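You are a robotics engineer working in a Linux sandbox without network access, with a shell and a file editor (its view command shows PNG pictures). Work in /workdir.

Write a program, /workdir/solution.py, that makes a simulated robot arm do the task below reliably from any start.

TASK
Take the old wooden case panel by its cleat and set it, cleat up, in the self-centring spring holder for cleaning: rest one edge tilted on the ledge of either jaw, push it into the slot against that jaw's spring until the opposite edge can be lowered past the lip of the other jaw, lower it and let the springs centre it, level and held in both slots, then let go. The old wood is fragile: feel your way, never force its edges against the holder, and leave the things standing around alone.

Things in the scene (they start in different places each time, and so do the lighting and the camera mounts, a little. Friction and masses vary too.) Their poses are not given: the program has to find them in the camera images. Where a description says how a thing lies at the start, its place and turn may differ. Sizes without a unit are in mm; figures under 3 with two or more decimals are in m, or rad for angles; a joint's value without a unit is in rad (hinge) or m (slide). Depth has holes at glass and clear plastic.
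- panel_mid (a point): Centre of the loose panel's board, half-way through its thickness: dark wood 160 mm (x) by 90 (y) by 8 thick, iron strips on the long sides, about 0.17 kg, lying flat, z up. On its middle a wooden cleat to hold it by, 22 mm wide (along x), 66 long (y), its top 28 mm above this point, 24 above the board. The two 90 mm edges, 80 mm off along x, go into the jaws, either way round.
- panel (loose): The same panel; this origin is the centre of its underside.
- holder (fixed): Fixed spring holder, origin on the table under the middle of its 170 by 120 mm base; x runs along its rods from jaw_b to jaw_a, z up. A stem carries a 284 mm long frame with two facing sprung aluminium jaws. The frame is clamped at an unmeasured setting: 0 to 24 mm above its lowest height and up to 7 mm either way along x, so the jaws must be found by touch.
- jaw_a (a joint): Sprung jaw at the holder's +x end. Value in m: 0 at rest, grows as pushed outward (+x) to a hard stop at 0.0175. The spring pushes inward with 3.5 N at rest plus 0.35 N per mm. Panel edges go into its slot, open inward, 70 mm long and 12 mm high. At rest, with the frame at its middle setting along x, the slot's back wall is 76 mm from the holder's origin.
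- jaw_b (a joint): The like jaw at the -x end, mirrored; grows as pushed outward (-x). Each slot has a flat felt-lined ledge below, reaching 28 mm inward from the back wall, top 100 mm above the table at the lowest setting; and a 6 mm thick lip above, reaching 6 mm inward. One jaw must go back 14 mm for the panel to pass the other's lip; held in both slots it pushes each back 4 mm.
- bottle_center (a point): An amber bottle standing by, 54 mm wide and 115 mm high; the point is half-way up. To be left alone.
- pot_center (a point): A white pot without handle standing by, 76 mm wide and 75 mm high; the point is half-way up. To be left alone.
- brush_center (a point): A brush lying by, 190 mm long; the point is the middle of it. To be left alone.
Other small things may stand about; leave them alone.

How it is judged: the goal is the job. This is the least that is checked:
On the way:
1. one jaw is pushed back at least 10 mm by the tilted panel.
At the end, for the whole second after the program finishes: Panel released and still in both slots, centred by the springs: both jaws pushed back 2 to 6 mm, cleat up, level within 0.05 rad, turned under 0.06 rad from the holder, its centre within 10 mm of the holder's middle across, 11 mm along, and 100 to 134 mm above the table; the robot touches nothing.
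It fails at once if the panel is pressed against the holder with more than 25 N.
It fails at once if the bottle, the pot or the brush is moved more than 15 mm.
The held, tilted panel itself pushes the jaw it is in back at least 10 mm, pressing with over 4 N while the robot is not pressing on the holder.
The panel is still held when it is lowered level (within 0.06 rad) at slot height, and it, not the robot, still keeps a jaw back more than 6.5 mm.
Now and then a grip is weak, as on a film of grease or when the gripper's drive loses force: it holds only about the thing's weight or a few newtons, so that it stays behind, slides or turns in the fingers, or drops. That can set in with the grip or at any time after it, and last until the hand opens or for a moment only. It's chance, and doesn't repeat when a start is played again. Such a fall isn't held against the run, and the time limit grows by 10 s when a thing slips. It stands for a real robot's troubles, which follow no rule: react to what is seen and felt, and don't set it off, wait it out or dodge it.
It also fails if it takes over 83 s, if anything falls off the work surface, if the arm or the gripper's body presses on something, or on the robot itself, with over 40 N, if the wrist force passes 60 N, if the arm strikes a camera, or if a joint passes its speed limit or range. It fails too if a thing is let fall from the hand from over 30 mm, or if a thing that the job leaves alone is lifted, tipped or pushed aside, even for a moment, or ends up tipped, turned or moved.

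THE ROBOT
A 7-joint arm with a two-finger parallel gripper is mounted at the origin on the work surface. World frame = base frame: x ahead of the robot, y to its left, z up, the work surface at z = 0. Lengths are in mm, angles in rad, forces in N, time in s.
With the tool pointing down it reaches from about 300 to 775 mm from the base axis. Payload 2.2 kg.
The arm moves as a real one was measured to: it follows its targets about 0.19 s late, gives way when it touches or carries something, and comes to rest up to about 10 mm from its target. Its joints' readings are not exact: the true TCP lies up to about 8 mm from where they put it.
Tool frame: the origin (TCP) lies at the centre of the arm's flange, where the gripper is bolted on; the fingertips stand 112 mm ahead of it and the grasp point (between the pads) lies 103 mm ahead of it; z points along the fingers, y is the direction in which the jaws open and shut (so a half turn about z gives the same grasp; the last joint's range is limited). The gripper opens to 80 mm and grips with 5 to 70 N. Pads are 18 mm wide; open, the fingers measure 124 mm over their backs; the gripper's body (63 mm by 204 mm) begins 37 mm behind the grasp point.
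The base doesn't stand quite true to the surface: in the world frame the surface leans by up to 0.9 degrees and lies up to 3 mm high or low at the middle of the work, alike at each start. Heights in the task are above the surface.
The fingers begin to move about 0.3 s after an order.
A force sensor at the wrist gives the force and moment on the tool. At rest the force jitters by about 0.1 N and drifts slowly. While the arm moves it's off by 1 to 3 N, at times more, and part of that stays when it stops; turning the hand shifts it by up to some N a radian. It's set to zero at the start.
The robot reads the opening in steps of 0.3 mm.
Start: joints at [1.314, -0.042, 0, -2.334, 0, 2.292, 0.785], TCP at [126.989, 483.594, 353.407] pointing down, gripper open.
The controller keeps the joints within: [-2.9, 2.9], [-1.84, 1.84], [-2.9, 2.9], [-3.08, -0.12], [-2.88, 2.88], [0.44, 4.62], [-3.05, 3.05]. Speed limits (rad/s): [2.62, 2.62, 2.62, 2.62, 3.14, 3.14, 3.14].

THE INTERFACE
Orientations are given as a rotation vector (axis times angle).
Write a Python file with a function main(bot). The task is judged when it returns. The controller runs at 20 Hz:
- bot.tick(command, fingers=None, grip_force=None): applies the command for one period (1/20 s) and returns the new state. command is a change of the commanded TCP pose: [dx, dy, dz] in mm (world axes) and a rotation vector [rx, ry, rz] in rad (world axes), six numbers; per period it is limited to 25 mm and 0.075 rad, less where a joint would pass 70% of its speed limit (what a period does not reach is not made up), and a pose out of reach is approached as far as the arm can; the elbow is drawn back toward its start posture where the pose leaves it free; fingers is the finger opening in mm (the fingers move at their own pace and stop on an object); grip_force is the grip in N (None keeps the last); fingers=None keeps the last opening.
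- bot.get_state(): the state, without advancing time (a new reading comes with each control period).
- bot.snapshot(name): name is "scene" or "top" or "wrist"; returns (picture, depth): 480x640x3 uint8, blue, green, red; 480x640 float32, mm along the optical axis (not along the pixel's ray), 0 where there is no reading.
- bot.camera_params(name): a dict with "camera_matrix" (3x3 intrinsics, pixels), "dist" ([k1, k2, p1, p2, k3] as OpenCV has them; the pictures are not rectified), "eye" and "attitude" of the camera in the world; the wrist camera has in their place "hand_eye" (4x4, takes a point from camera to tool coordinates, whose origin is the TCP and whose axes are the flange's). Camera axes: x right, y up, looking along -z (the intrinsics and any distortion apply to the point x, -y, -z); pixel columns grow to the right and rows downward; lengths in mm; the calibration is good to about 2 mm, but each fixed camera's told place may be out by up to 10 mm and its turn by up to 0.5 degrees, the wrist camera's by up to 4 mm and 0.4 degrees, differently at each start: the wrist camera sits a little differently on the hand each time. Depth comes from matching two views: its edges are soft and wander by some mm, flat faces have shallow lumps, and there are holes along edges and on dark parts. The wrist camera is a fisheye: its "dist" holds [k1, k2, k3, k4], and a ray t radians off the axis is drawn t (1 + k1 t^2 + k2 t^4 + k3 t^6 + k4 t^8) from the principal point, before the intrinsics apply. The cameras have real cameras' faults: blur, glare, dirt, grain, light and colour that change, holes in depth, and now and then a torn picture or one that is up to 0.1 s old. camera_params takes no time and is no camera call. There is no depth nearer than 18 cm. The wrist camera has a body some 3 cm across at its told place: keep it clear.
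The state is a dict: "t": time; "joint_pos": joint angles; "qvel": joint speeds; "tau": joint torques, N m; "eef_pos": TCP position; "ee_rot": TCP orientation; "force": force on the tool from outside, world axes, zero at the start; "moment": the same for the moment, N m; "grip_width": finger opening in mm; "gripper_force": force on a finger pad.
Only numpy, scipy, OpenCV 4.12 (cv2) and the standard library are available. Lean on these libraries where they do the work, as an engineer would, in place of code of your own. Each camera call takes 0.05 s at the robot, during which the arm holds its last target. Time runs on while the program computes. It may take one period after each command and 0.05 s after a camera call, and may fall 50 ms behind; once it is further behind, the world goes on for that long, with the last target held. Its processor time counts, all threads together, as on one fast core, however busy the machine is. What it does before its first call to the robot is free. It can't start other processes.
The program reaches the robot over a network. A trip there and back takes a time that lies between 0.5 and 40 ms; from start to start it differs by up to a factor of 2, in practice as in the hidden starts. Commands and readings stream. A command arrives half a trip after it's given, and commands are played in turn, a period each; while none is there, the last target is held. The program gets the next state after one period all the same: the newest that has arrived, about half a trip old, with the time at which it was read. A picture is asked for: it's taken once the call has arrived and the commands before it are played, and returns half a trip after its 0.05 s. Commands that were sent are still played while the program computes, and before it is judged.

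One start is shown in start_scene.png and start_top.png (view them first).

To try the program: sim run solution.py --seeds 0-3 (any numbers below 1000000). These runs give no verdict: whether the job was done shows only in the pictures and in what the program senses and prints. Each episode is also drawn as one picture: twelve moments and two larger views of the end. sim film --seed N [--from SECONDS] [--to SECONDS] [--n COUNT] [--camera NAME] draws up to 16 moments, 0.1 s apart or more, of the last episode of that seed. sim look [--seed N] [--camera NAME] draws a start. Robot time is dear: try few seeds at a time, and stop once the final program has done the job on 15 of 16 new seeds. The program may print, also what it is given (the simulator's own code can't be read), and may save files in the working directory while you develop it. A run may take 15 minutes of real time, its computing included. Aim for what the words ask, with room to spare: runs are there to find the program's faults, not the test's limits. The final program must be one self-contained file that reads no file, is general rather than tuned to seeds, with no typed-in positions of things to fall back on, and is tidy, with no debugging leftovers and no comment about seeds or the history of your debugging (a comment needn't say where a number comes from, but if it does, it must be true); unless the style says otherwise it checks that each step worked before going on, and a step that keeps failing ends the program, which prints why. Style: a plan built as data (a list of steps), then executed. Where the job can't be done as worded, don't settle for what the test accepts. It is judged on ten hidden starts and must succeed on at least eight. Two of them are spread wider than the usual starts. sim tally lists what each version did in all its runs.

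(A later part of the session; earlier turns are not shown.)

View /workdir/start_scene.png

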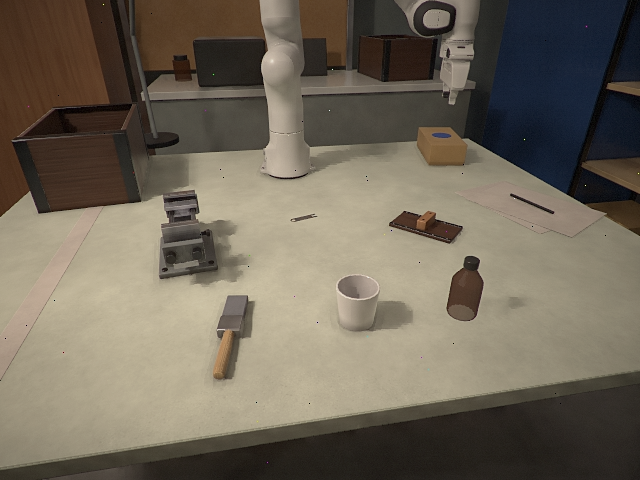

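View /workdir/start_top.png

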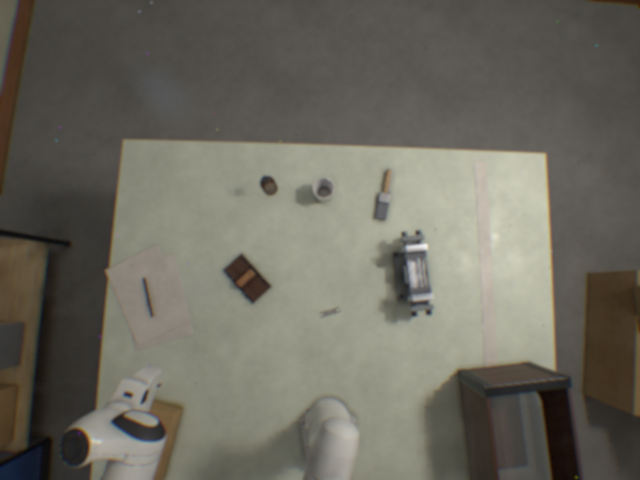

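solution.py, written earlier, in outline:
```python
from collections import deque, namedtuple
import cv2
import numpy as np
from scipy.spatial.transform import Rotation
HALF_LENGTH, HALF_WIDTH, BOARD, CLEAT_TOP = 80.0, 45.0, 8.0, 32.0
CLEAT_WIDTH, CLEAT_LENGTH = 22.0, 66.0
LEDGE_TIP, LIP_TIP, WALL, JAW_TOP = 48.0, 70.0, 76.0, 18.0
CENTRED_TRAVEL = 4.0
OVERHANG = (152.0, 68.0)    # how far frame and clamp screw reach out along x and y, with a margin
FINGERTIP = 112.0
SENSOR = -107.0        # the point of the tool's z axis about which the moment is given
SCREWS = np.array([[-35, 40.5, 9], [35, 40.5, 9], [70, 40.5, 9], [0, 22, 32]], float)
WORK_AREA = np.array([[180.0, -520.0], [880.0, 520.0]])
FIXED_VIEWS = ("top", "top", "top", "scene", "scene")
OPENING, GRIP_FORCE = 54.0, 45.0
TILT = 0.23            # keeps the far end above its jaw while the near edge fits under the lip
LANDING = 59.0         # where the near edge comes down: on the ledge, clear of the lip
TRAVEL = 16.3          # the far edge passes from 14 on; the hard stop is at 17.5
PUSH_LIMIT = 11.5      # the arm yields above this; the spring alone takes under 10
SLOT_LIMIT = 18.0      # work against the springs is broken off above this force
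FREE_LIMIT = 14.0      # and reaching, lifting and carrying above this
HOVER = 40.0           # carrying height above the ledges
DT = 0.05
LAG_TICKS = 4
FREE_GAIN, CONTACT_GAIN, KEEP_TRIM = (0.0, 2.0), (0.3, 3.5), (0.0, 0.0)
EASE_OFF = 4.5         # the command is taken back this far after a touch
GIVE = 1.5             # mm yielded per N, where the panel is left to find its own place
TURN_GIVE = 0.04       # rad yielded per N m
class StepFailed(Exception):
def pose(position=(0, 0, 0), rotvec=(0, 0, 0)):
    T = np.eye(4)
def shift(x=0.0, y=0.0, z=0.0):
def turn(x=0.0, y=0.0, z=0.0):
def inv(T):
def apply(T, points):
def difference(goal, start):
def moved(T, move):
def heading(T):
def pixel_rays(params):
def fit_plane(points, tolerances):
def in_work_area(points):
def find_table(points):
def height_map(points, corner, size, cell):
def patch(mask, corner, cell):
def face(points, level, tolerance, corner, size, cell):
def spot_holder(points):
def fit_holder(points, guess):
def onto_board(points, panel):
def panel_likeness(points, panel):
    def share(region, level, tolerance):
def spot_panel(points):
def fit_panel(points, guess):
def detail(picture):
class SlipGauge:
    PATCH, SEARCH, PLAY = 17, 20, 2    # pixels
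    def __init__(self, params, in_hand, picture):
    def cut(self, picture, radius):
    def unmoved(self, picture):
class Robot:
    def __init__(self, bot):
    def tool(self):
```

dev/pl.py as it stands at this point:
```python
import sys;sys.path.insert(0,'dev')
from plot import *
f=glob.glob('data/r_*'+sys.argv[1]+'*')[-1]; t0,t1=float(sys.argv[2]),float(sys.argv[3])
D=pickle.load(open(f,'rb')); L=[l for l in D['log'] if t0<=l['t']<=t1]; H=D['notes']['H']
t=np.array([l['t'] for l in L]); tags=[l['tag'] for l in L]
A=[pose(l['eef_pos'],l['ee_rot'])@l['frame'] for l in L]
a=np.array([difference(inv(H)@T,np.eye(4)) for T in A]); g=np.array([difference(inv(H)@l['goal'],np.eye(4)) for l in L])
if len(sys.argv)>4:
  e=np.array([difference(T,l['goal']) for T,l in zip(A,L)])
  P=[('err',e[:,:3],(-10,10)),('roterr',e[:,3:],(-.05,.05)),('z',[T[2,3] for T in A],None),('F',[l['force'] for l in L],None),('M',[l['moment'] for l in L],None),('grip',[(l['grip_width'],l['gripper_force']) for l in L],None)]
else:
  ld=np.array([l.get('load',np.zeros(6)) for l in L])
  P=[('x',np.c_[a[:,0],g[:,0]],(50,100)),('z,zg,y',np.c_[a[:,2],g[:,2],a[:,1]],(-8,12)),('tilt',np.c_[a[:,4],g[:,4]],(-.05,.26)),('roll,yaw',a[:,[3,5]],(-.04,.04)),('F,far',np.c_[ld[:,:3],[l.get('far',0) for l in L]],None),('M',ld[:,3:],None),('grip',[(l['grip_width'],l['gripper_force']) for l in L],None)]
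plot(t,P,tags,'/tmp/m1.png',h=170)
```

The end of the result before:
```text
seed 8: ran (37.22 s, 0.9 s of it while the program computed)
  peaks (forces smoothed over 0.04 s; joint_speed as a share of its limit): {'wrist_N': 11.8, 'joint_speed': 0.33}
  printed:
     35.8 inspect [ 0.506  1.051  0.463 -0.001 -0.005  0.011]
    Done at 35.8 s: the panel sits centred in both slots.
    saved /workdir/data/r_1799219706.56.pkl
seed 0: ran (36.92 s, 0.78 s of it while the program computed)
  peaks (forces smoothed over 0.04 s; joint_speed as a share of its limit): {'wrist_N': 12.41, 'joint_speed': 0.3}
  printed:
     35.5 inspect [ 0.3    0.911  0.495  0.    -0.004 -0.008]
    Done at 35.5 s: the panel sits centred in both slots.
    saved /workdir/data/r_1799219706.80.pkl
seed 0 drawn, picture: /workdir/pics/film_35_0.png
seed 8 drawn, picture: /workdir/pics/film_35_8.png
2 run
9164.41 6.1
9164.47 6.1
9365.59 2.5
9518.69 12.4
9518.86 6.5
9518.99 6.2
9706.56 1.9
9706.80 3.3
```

```bash
cd /workdir; md5sum solution.py; sim run solution.py --seeds 100-107
```

```text
4686102a0b43d03dd26e10932db771be  solution.py
seed 100: ran (47.87 s, 0.99 s of it while the program computed)
  peaks (forces smoothed over 0.04 s; joint_speed as a share of its limit): {'wrist_N': 12.23, 'joint_speed': 0.38}
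  printed:
    11.8 s: 'lift' failed: the grip has lost its force
    Done at 46.5 s: the panel sits centred in both slots.
seed 101: ran (36.43 s, 0.65 s of it while the program computed)
  peaks (forces smoothed over 0.04 s; joint_speed as a share of its limit): {'wrist_N': 11.68, 'joint_speed': 0.29}
  printed:
    Done at 35.0 s: the panel sits centred in both slots.
seed 102: ran (37.52 s, 0.71 s of it while the program computed)
  peaks (forces smoothed over 0.04 s; joint_speed as a share of its limit): {'wrist_N': 11.6, 'joint_speed': 0.24}
  printed:
    Done at 36.1 s: the panel sits centred in both slots.
seed 103: ran (37.53 s, 0.6 s of it while the program computed)
  peaks (forces smoothed over 0.04 s; joint_speed as a share of its limit): {'wrist_N': 9.57, 'joint_speed': 0.3}
  printed:
    Done at 36.2 s: the panel sits centred in both slots.
seed 104: ran (37.67 s, 0.59 s of it while the program computed)
  peaks (forces smoothed over 0.04 s; joint_speed as a share of its limit): {'wrist_N': 9.91, 'joint_speed': 0.25}
  printed:
    Done at 36.3 s: the panel sits centred in both slots.
seed 105: ran (36.78 s, 0.97 s of it while the program computed)
  peaks (forces smoothed over 0.04 s; joint_speed as a share of its limit): {'wrist_N': 11.06, 'joint_speed': 0.27}
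  printed:
    Done at 35.5 s: the panel sits centred in both slots.
seed 106: ran (36.53 s, 0.65 s of it while the program computed)
  peaks (forces smoothed over 0.04 s; joint_speed as a share of its limit): {'wrist_N': 11.67, 'joint_speed': 0.28}
  printed:
    Done at 35.1 s: the panel sits centred in both slots.
seed 107: ran (36.74 s, 0.48 s of it while the program computed)
  peaks (forces smoothed over 0.04 s; joint_speed as a share of its limit): {'wrist_N': 11.78, 'joint_speed': 0.3}
  printed:
    Done at 35.4 s: the panel sits centred in both slots.
seed 100 drawn, picture: /workdir/pics/film_43_100.png
seed 101 drawn, picture: /workdir/pics/film_43_101.png
seed 102 drawn, picture: /workdir/pics/film_43_102.png
seed 103 drawn, picture: /workdir/pics/film_43_103.png
seed 104 drawn, picture: /workdir/pics/film_43_104.png
seed 105 drawn, picture: /workdir/pics/film_43_105.png
seed 106 drawn, picture: /workdir/pics/film_43_106.png
seed 107 drawn, picture: /workdir/pics/film_43_107.png
8 run
```

```bash
cd /workdir; sim run solution.py --seeds 108-115; python3 - <<'E'
import cv2,glob,numpy as np
a=[]
for s in range(100,116):
    im=cv2.imread(sorted(glob.glob(f'pics/film_*_{s}.png'))[-1]); w=im[775:1000,100:460].copy()
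    t=np.vstack([im[60:172,0:300][:, 30:290],im[510:623,900:1200][:,30:290]])
    w=np.hstack([w,t]); cv2.putText(w,str(s),(5,20),0,.7,(0,0,255),2); a.append(w)
a+=[a[0]*0]*2
cv2.imwrite('/tmp/m1.png',np.vstack([np.hstack(a[i:i+3]) for i in range(0,18,3)]))
E
```

View /tmp/m1.png

```text
seed 108: ran (37.43 s, 0.7 s of it while the program computed)
  peaks (forces smoothed over 0.04 s; joint_speed as a share of its limit): {'wrist_N': 11.52, 'joint_speed': 0.25}
  printed:
    Done at 36.0 s: the panel sits centred in both slots.
seed 109: ran (39.25 s, 0.65 s of it while the program computed)
  peaks (forces smoothed over 0.04 s; joint_speed as a share of its limit): {'wrist_N': 11.82, 'joint_speed': 0.27}
  printed:
    Done at 37.9 s: the panel sits centred in both slots.
seed 110: ran (38.31 s, 0.78 s of it while the program computed)
  peaks (forces smoothed over 0.04 s; joint_speed as a share of its limit): {'wrist_N': 12.86, 'joint_speed': 0.29}
  printed:
    Done at 36.9 s: the panel sits centred in both slots.
seed 111: ran (51.53 s, 1.12 s of it while the program computed)
  peaks (forces smoothed over 0.04 s; joint_speed as a share of its limit): {'wrist_N': 11.29, 'joint_speed': 0.3}
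  printed:
    13.8 s: 'lift' failed: the panel has moved in the fingers
    Done at 50.2 s: the panel sits centred in both slots.
seed 112: ran (35.95 s, 0.55 s of it while the program computed)
  peaks (forces smoothed over 0.04 s; joint_speed as a share of its limit): {'wrist_N': 11.65, 'joint_speed': 0.26}
  printed:
    Done at 34.6 s: the panel sits centred in both slots.
seed 113: ran (34.6 s, 0.37 s of it while the program computed)
  peaks (forces smoothed over 0.04 s; joint_speed as a share of its limit): {'wrist_N': 11.24, 'joint_speed': 0.29}
  printed:
    Done at 33.3 s: the panel sits centred in both slots.
seed 114: ran (35.82 s, 0.75 s of it while the program computed)
  peaks (forces smoothed over 0.04 s; joint_speed as a share of its limit): {'wrist_N': 11.87, 'joint_speed': 0.31}
  printed:
    Done at 34.4 s: the panel sits centred in both slots.
seed 115: ran (43.97 s, 0.89 s of it while the program computed)
  peaks (forces smoothed over 0.04 s; joint_speed as a share of its limit): {'wrist_N': 9.4, 'joint_speed': 0.33}
  printed:
    10.5 s: 'reach the cleat' failed: the hand has met something hard
    Done at 42.6 s: the panel sits centred in both slots.
seed 108 drawn, picture: /workdir/pics/film_51_108.png
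seed 109 drawn, picture: /workdir/pics/film_51_109.png
seed 110 drawn, picture: /workdir/pics/film_51_110.png
seed 111 drawn, picture: /workdir/pics/film_51_111.png
seed 112 drawn, picture: /workdir/pics/film_51_112.png
seed 113 drawn, picture: /workdir/pics/film_51_113.png
seed 114 drawn, picture: /workdir/pics/film_51_114.png
seed 115 drawn, picture: /workdir/pics/film_51_115.png
8 run
```

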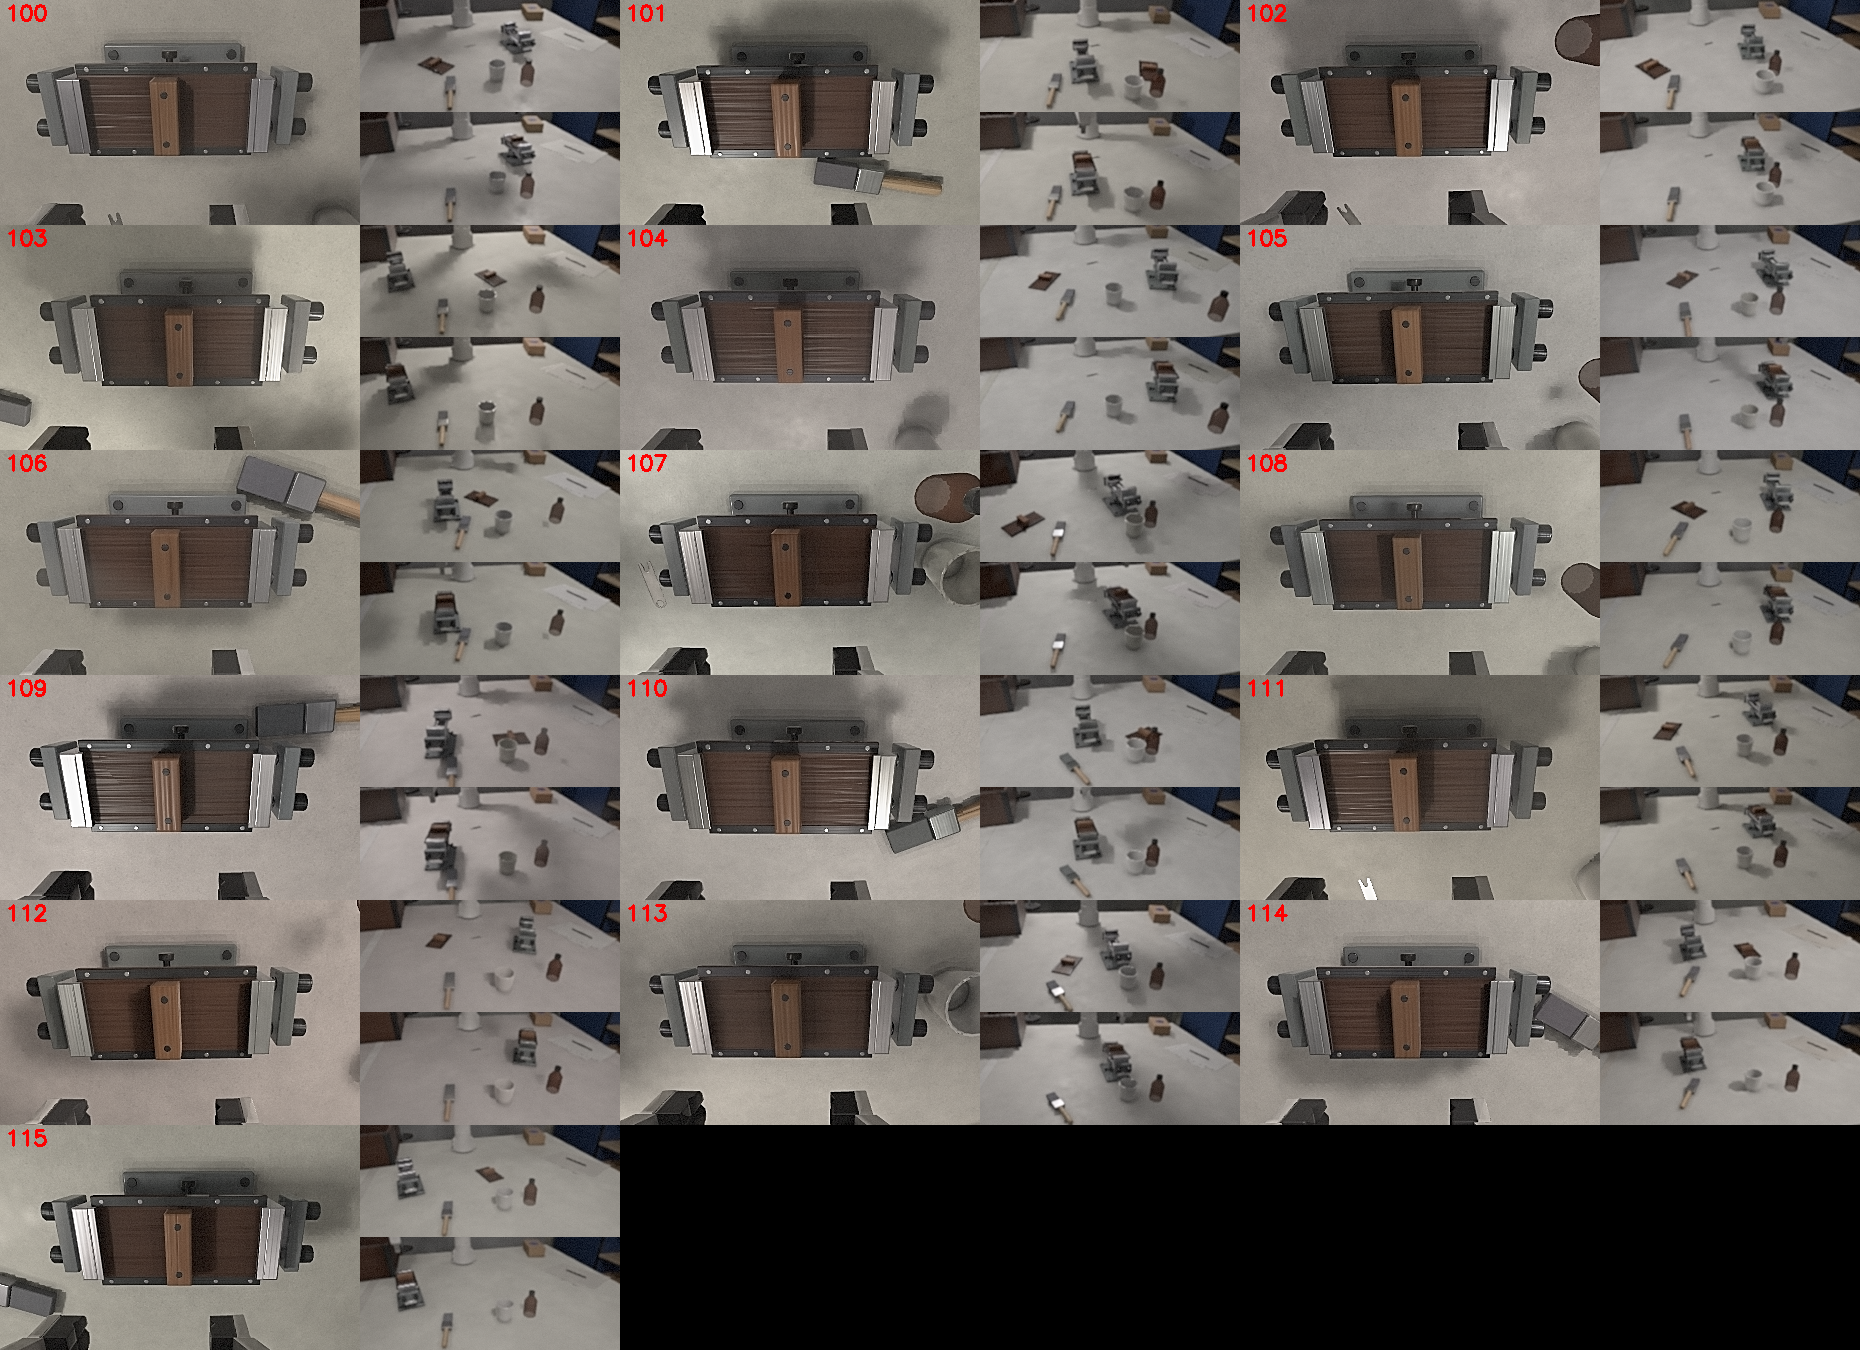

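```bash
cd /workdir; sim film --seed 115 --from 9.4 --to 11.6 --n 12 --camera wrist; sim tally | tail -12; md5sum solution.py; grep -n -i "seed\|debug\|open(" solution.py; python3 -m pyflakes solution.py 2>&1 | head; tail -50 solution.py
```

```text
picture: /workdir/pics/part_1_115.png
version 1, dev/cap.py: 1 runs, on seeds 0; peak wrist force 1 N, highest fall 0 mm, largest shift of a thing to be left alone 0 mm
version 2, dev/run.py: 1 runs, on seeds 1; peak wrist force 0 N, highest fall 0 mm, largest shift of a thing to be left alone 0 mm
version 3, dev/run.py: 8 runs, on seeds 1-8; peak wrist force 0 N, highest fall 0 mm, largest shift of a thing to be left alone 0 mm
version 4, dev/run.py: 1 runs, on seeds 1; peak wrist force 14 N, highest fall 0 mm, largest shift of a thing to be left alone 0 mm
version 5, dev/run.py: 2 runs, on seeds 2-3; peak wrist force 16 N, highest fall 0 mm, largest shift of a thing to be left alone 0 mm
version 6, dev/run.py: 4 runs, on seeds 3-6; peak wrist force 12 N, highest fall 0 mm, largest shift of a thing to be left alone 0 mm
version 7, dev/run.py: 4 runs, on seeds 7-10; peak wrist force 14 N, highest fall 115 mm, largest shift of a thing to be left alone 3 mm
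version 8, dev/run.py: 4 runs, on seeds 11-14; peak wrist force 12 N, highest fall 141 mm, largest shift of a thing to be left alone 4 mm
version 9, dev/run.py: 4 runs, on seeds 15-18; peak wrist force 17 N, highest fall 34 mm, largest shift of a thing to be left alone 0 mm
version 10, dev/run.py: 4 runs, on seeds 17,19-21; peak wrist force 15 N, highest fall 20 mm, largest shift of a thing to be left alone 2 mm
version 11, dev/run.py: 2 runs, on seeds 0,8; peak wrist force 12 N, highest fall 0 mm, largest shift of a thing to be left alone 3 mm
version 12, solution.py as it stands: 16 runs, on seeds 100-115; peak wrist force 13 N, highest fall 0 mm, largest shift of a thing to be left alone 0 mm
4686102a0b43d03dd26e10932db771be  solution.py
    Step("measure the holder", Job.measure_holder),
]
FIT_PANEL = [
    Step("measure the panel", Job.measure_panel),
    Step("reach the cleat", Job.reach_cleat),
    Step("grip", Job.grip),
    Step("lift", Job.lift),
    Step("carry to the holder", Job.carry),
    Step("tilt over the ledge", Job.tilt_over_ledge),
    Step("rest the edge on the ledge", Job.rest_on_ledge),
    Step("find the back wall", Job.find_wall),
    Step("push the jaw back", Job.push_jaw),
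    Step("lower the far edge", Job.lower),
    Step("let the springs centre it", Job.centre),
    Step("let go", Job.let_go),
    Step("inspect", Job.inspect),
]
RECOVER = [
    Step("set the panel down", Job.set_down),
    Step("let go", Job.let_go),
    Step("find the panel again", Job.find_panel_again),
]
# Each stage: its steps, the steps that come before another try, and the number of tries.
PLAN = [(PREPARE, [], 3), (FIT_PANEL, RECOVER, 5)]


def run(job, steps):
    """Carry out steps in turn; whether all of them worked."""
    for step in steps:
        try:
            step.action(job)
        except StepFailed as error:
            print(f"{job.robot.state['t']:.1f} s: '{step.name}' failed: {error}")
            return False
    return True


def main(bot):
    job = Job(bot)
    for steps, recovery, tries in PLAN:
        for _ in range(tries):
            if run(job, steps):
                break
            if not run(job, recovery):
                print("Stopped: could not recover from the failure above.")
                return
        else:
            print(f"Stopped: {tries} tries have failed.")
            return
    print(f"Done at {job.robot.state['t']:.1f} s: the panel sits centred in both slots.")
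```

```bash
cd /workdir; python3 - <<'E'
import sys,glob,pickle;sys.path.insert(0,'.');sys.path.insert(0,'dev')
from solution import *
rows=[]
for k in('9706.56','9706.80'):
    D=pickle.load(open(glob.glob(f'data/*{k}*')[0],'rb'))
    rows.append(np.hstack([[s for s in D['shots'] if s['tag']==t][0]['im'] for t in('measure_panel','grip','lift')]))
cv2.imwrite('/tmp/m3.png',np.vstack(rows))
E
python3 dev/pl.py 9706.56 8 17 w; sim film --seed 8 --from 10 --to 15 --n 16 --camera wrist
```

View /tmp/m3.png

View /tmp/m1.png

View /workdir/pics/part_1_115.png

```text
picture: /workdir/pics/part_2_8.png
```

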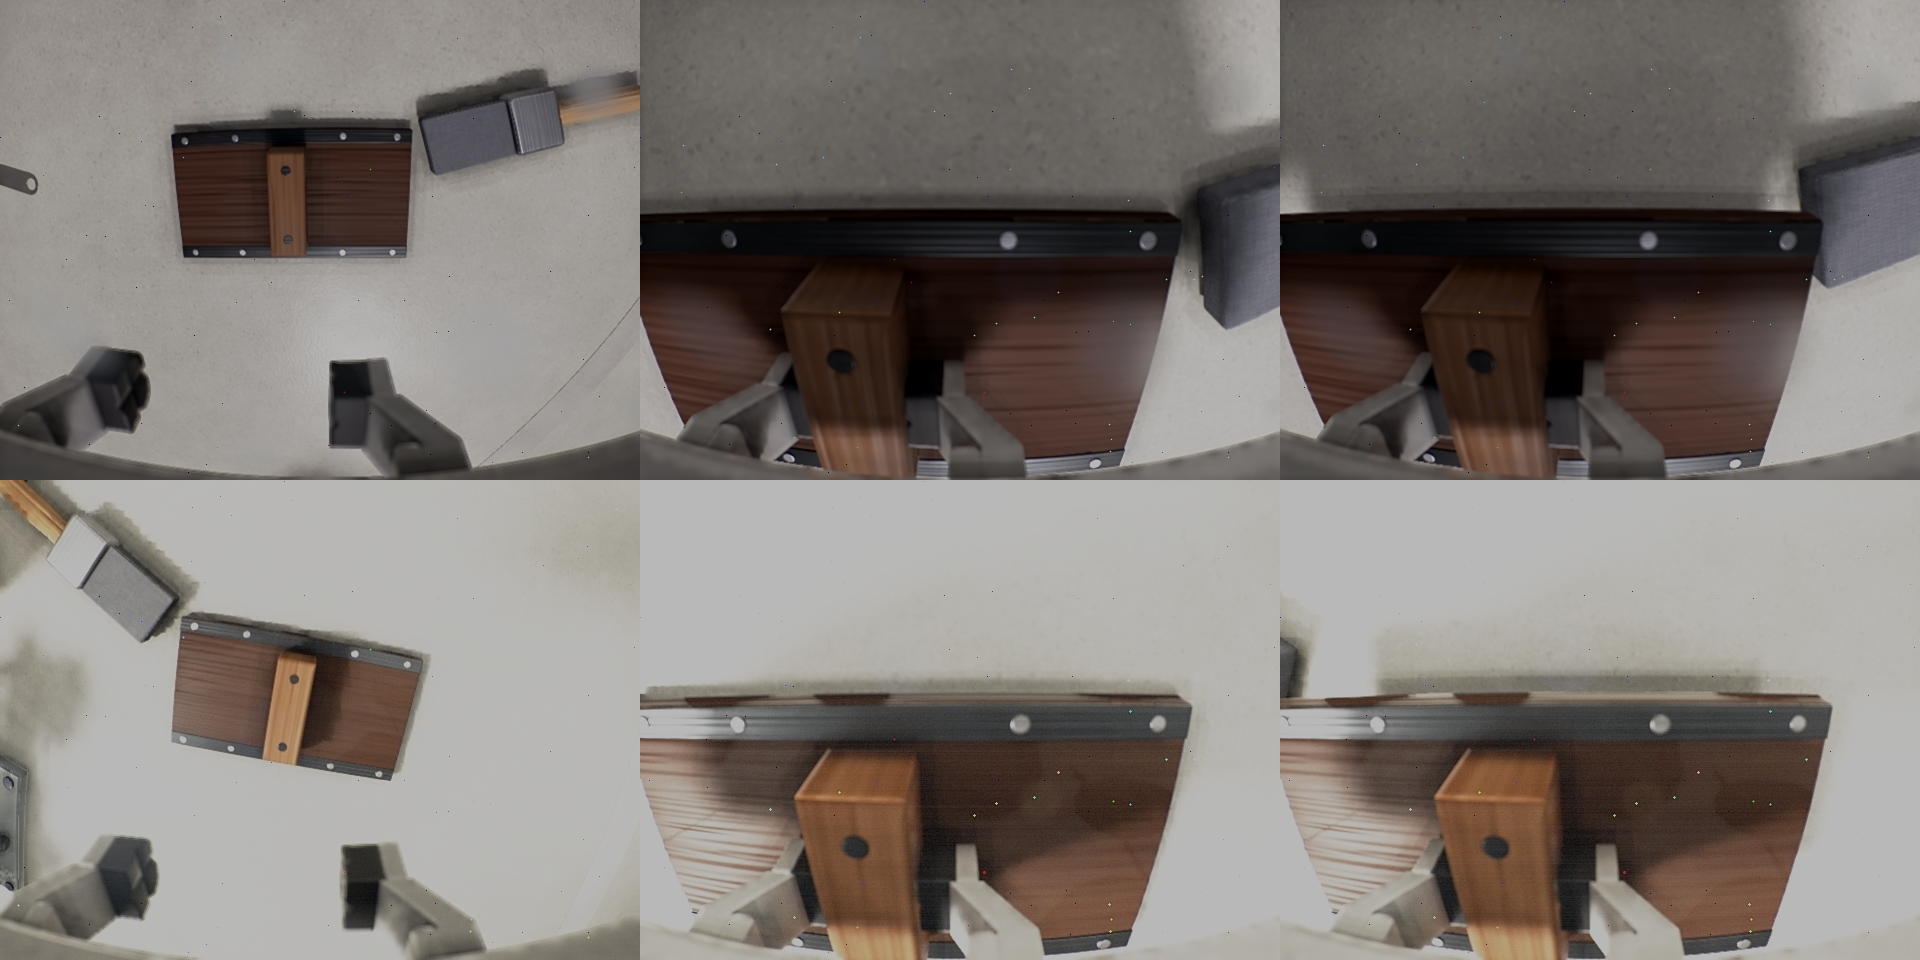

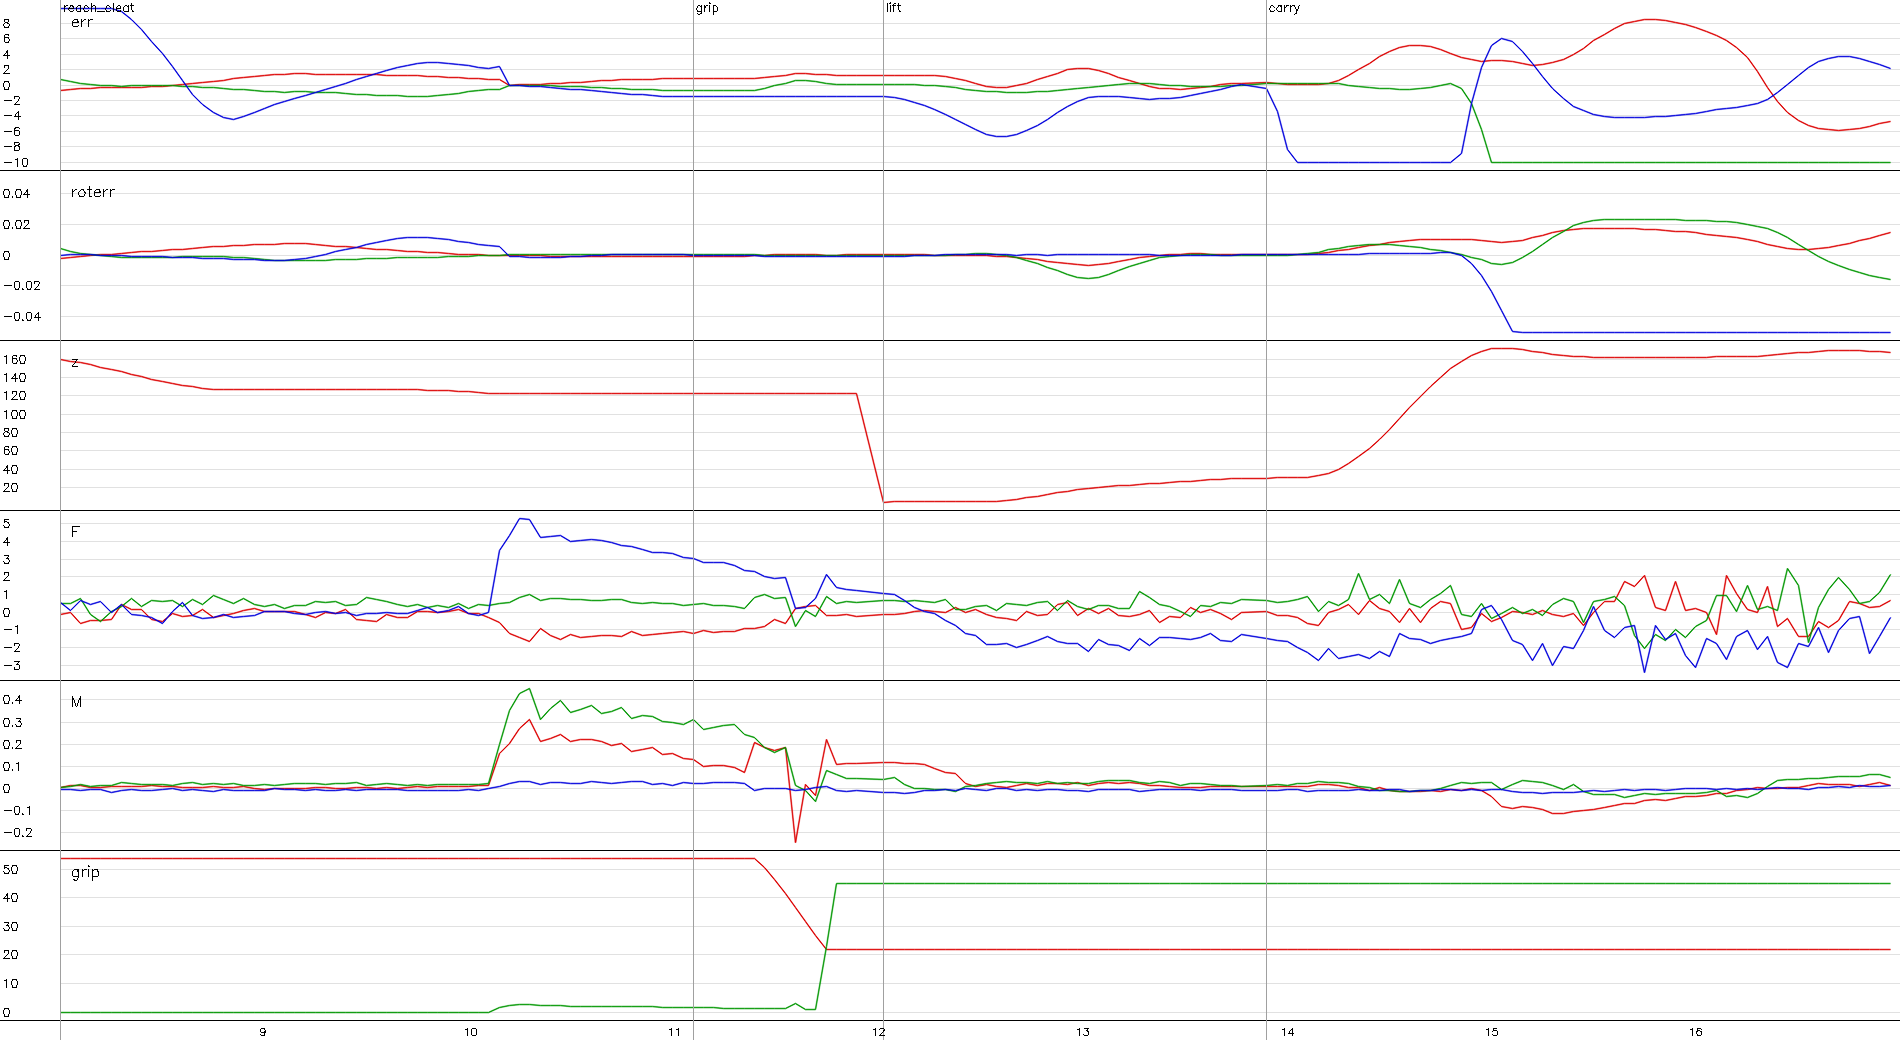

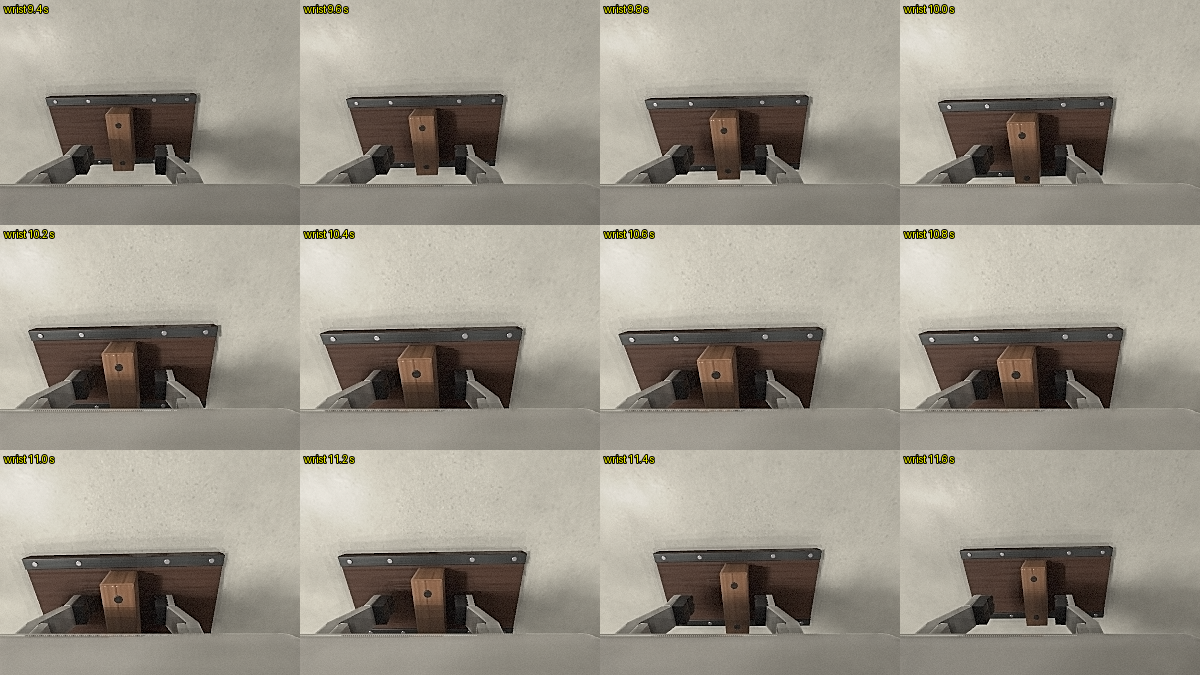

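```bash
cd /workdir; sim film --seed 8 --from 11.0 --to 12.1 --n 12 --camera wrist;  sim film --seed 0 --from 9.9 --to 12.9 --n 16 --camera wrist; python3 - <<'E'
import sys,glob,pickle;sys.path.insert(0,'.')
from solution import *
np.set_printoptions(precision=2,suppress=True)
for k in('9706.56','9706.80'):
    L=pickle.load(open(glob.glob(f'data/*{k}*')[0],'rb'))['log']
    for l in L:
        if l['tag']=='grip': T=pose(l['eef_pos'],l['ee_rot']); print(round(l['t'],2),round(l['grip_width'],1),l['force']@T[:3,:3],l['moment']@T[:3,:3],round(l['gripper_force'],1))
E
```

```text
picture: /workdir/pics/part_3_8.png
picture: /workdir/pics/part_4_0.png
11.1 53.9 [-0.71 -0.98 -3.05] [ 0.29 -0.18 -0.02] 1.5
11.15 53.9 [-0.55 -0.92 -2.84] [ 0.24 -0.16 -0.02] 1.4
11.2 53.9 [-0.71 -0.93 -2.83] [ 0.24 -0.17 -0.03] 1.4
11.25 53.9 [-0.65 -0.88 -2.82] [ 0.25 -0.18 -0.03] 1.4
11.3 53.9 [-0.67 -0.85 -2.69] [ 0.24 -0.18 -0.03] 1.3
11.35 53.9 [-0.62 -0.68 -2.4 ] [ 0.2  -0.16 -0.02] 1.2
11.4 53.5 [-0.25 -1.16 -2.33] [ 0.3  -0.07  0.01] 1.3
11.45 50.5 [-0.08 -1.25 -2.07] [ 0.26 -0.05  0.  ] 1.1
11.5 46.4 [ 0.14 -0.85 -1.95] [ 0.24 -0.04 -0.  ] 1.1
11.55 41.6 [-0.05 -1.03 -2.  ] [ 0.26 -0.05  0.  ] 1.1
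11.6 36.5 [-0.29  0.75 -0.23] [-0.19 -0.15  0.01] 3.1
11.65 31.7 [ 0.31  0.07 -0.27] [0.01 0.02 0.01] 1.0
11.7 26.6 [ 0.18  0.41 -0.77] [-0.06  0.03 -0.  ] 1.0
11.75 21.8 [ 0.39 -0.79 -2.15] [ 0.23  0.06 -0.  ] 23.0
11.8 21.8 [ 0.13 -0.51 -1.42] [0.13 0.01 0.01] 45.0
11.85 21.8 [ 0.23 -0.55 -1.27] [0.12 0.02 0.01] 45.0
11.9 21.8 [ 0.1  -0.57 -1.21] [0.12 0.02 0.01] 45.0
10.79 53.9 [-0.16  0.41 -1.46] [-0.01 -0.1   0.02] 0.7
10.84 53.9 [-0.05  0.34 -1.36] [-0.   -0.1   0.02] 0.6
10.89 53.9 [-0.07  0.38 -1.52] [ 0.   -0.1   0.03] 0.6
10.94 53.9 [ 0.02  0.4  -1.22] [ 0.   -0.09  0.02] 0.6
10.99 53.9 [-0.13  0.27 -1.15] [ 0.   -0.09  0.03] 0.5
11.04 53.9 [-0.02  0.36 -1.12] [ 0.   -0.08  0.02] 0.5
11.09 52.9 [ 0.55  0.94 -0.32] [-0.07  0.03  0.01] 0.1
11.14 49.1 [ 0.15  0.83 -0.29] [-0.04  0.02  0.01] 0.1
11.19 44.7 [ 0.25  0.67 -0.07] [-0.06  0.01  0.01] 0.1
11.24 39.9 [0.41 0.65 0.04] [-0.03  0.01  0.01] 0.1
11.29 35.1 [ 0.29  0.75 -0.02] [-0.03  0.02  0.  ] 0.0
11.34 30.0 [0.31 0.63 0.07] [-0.03  0.01  0.01] 0.0
11.39 24.9 [ 0.38  0.31 -0.36] [ 0.07  0.02 -0.01] 0.3
11.44 21.8 [0.4  0.77 0.41] [-0.12  0.01  0.03] 45.0
11.49 21.8 [0.43 0.61 0.68] [-0.12  0.03  0.  ] 45.0
11.54 21.8 [0.35 0.66 0.37] [-0.09  0.02  0.01] 45.0
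11.59 21.8 [0.44 0.56 0.44] [-0.08  0.03  0.  ] 45.0
```

View /workdir/pics/part_3_8.png

View /workdir/pics/part_4_0.png

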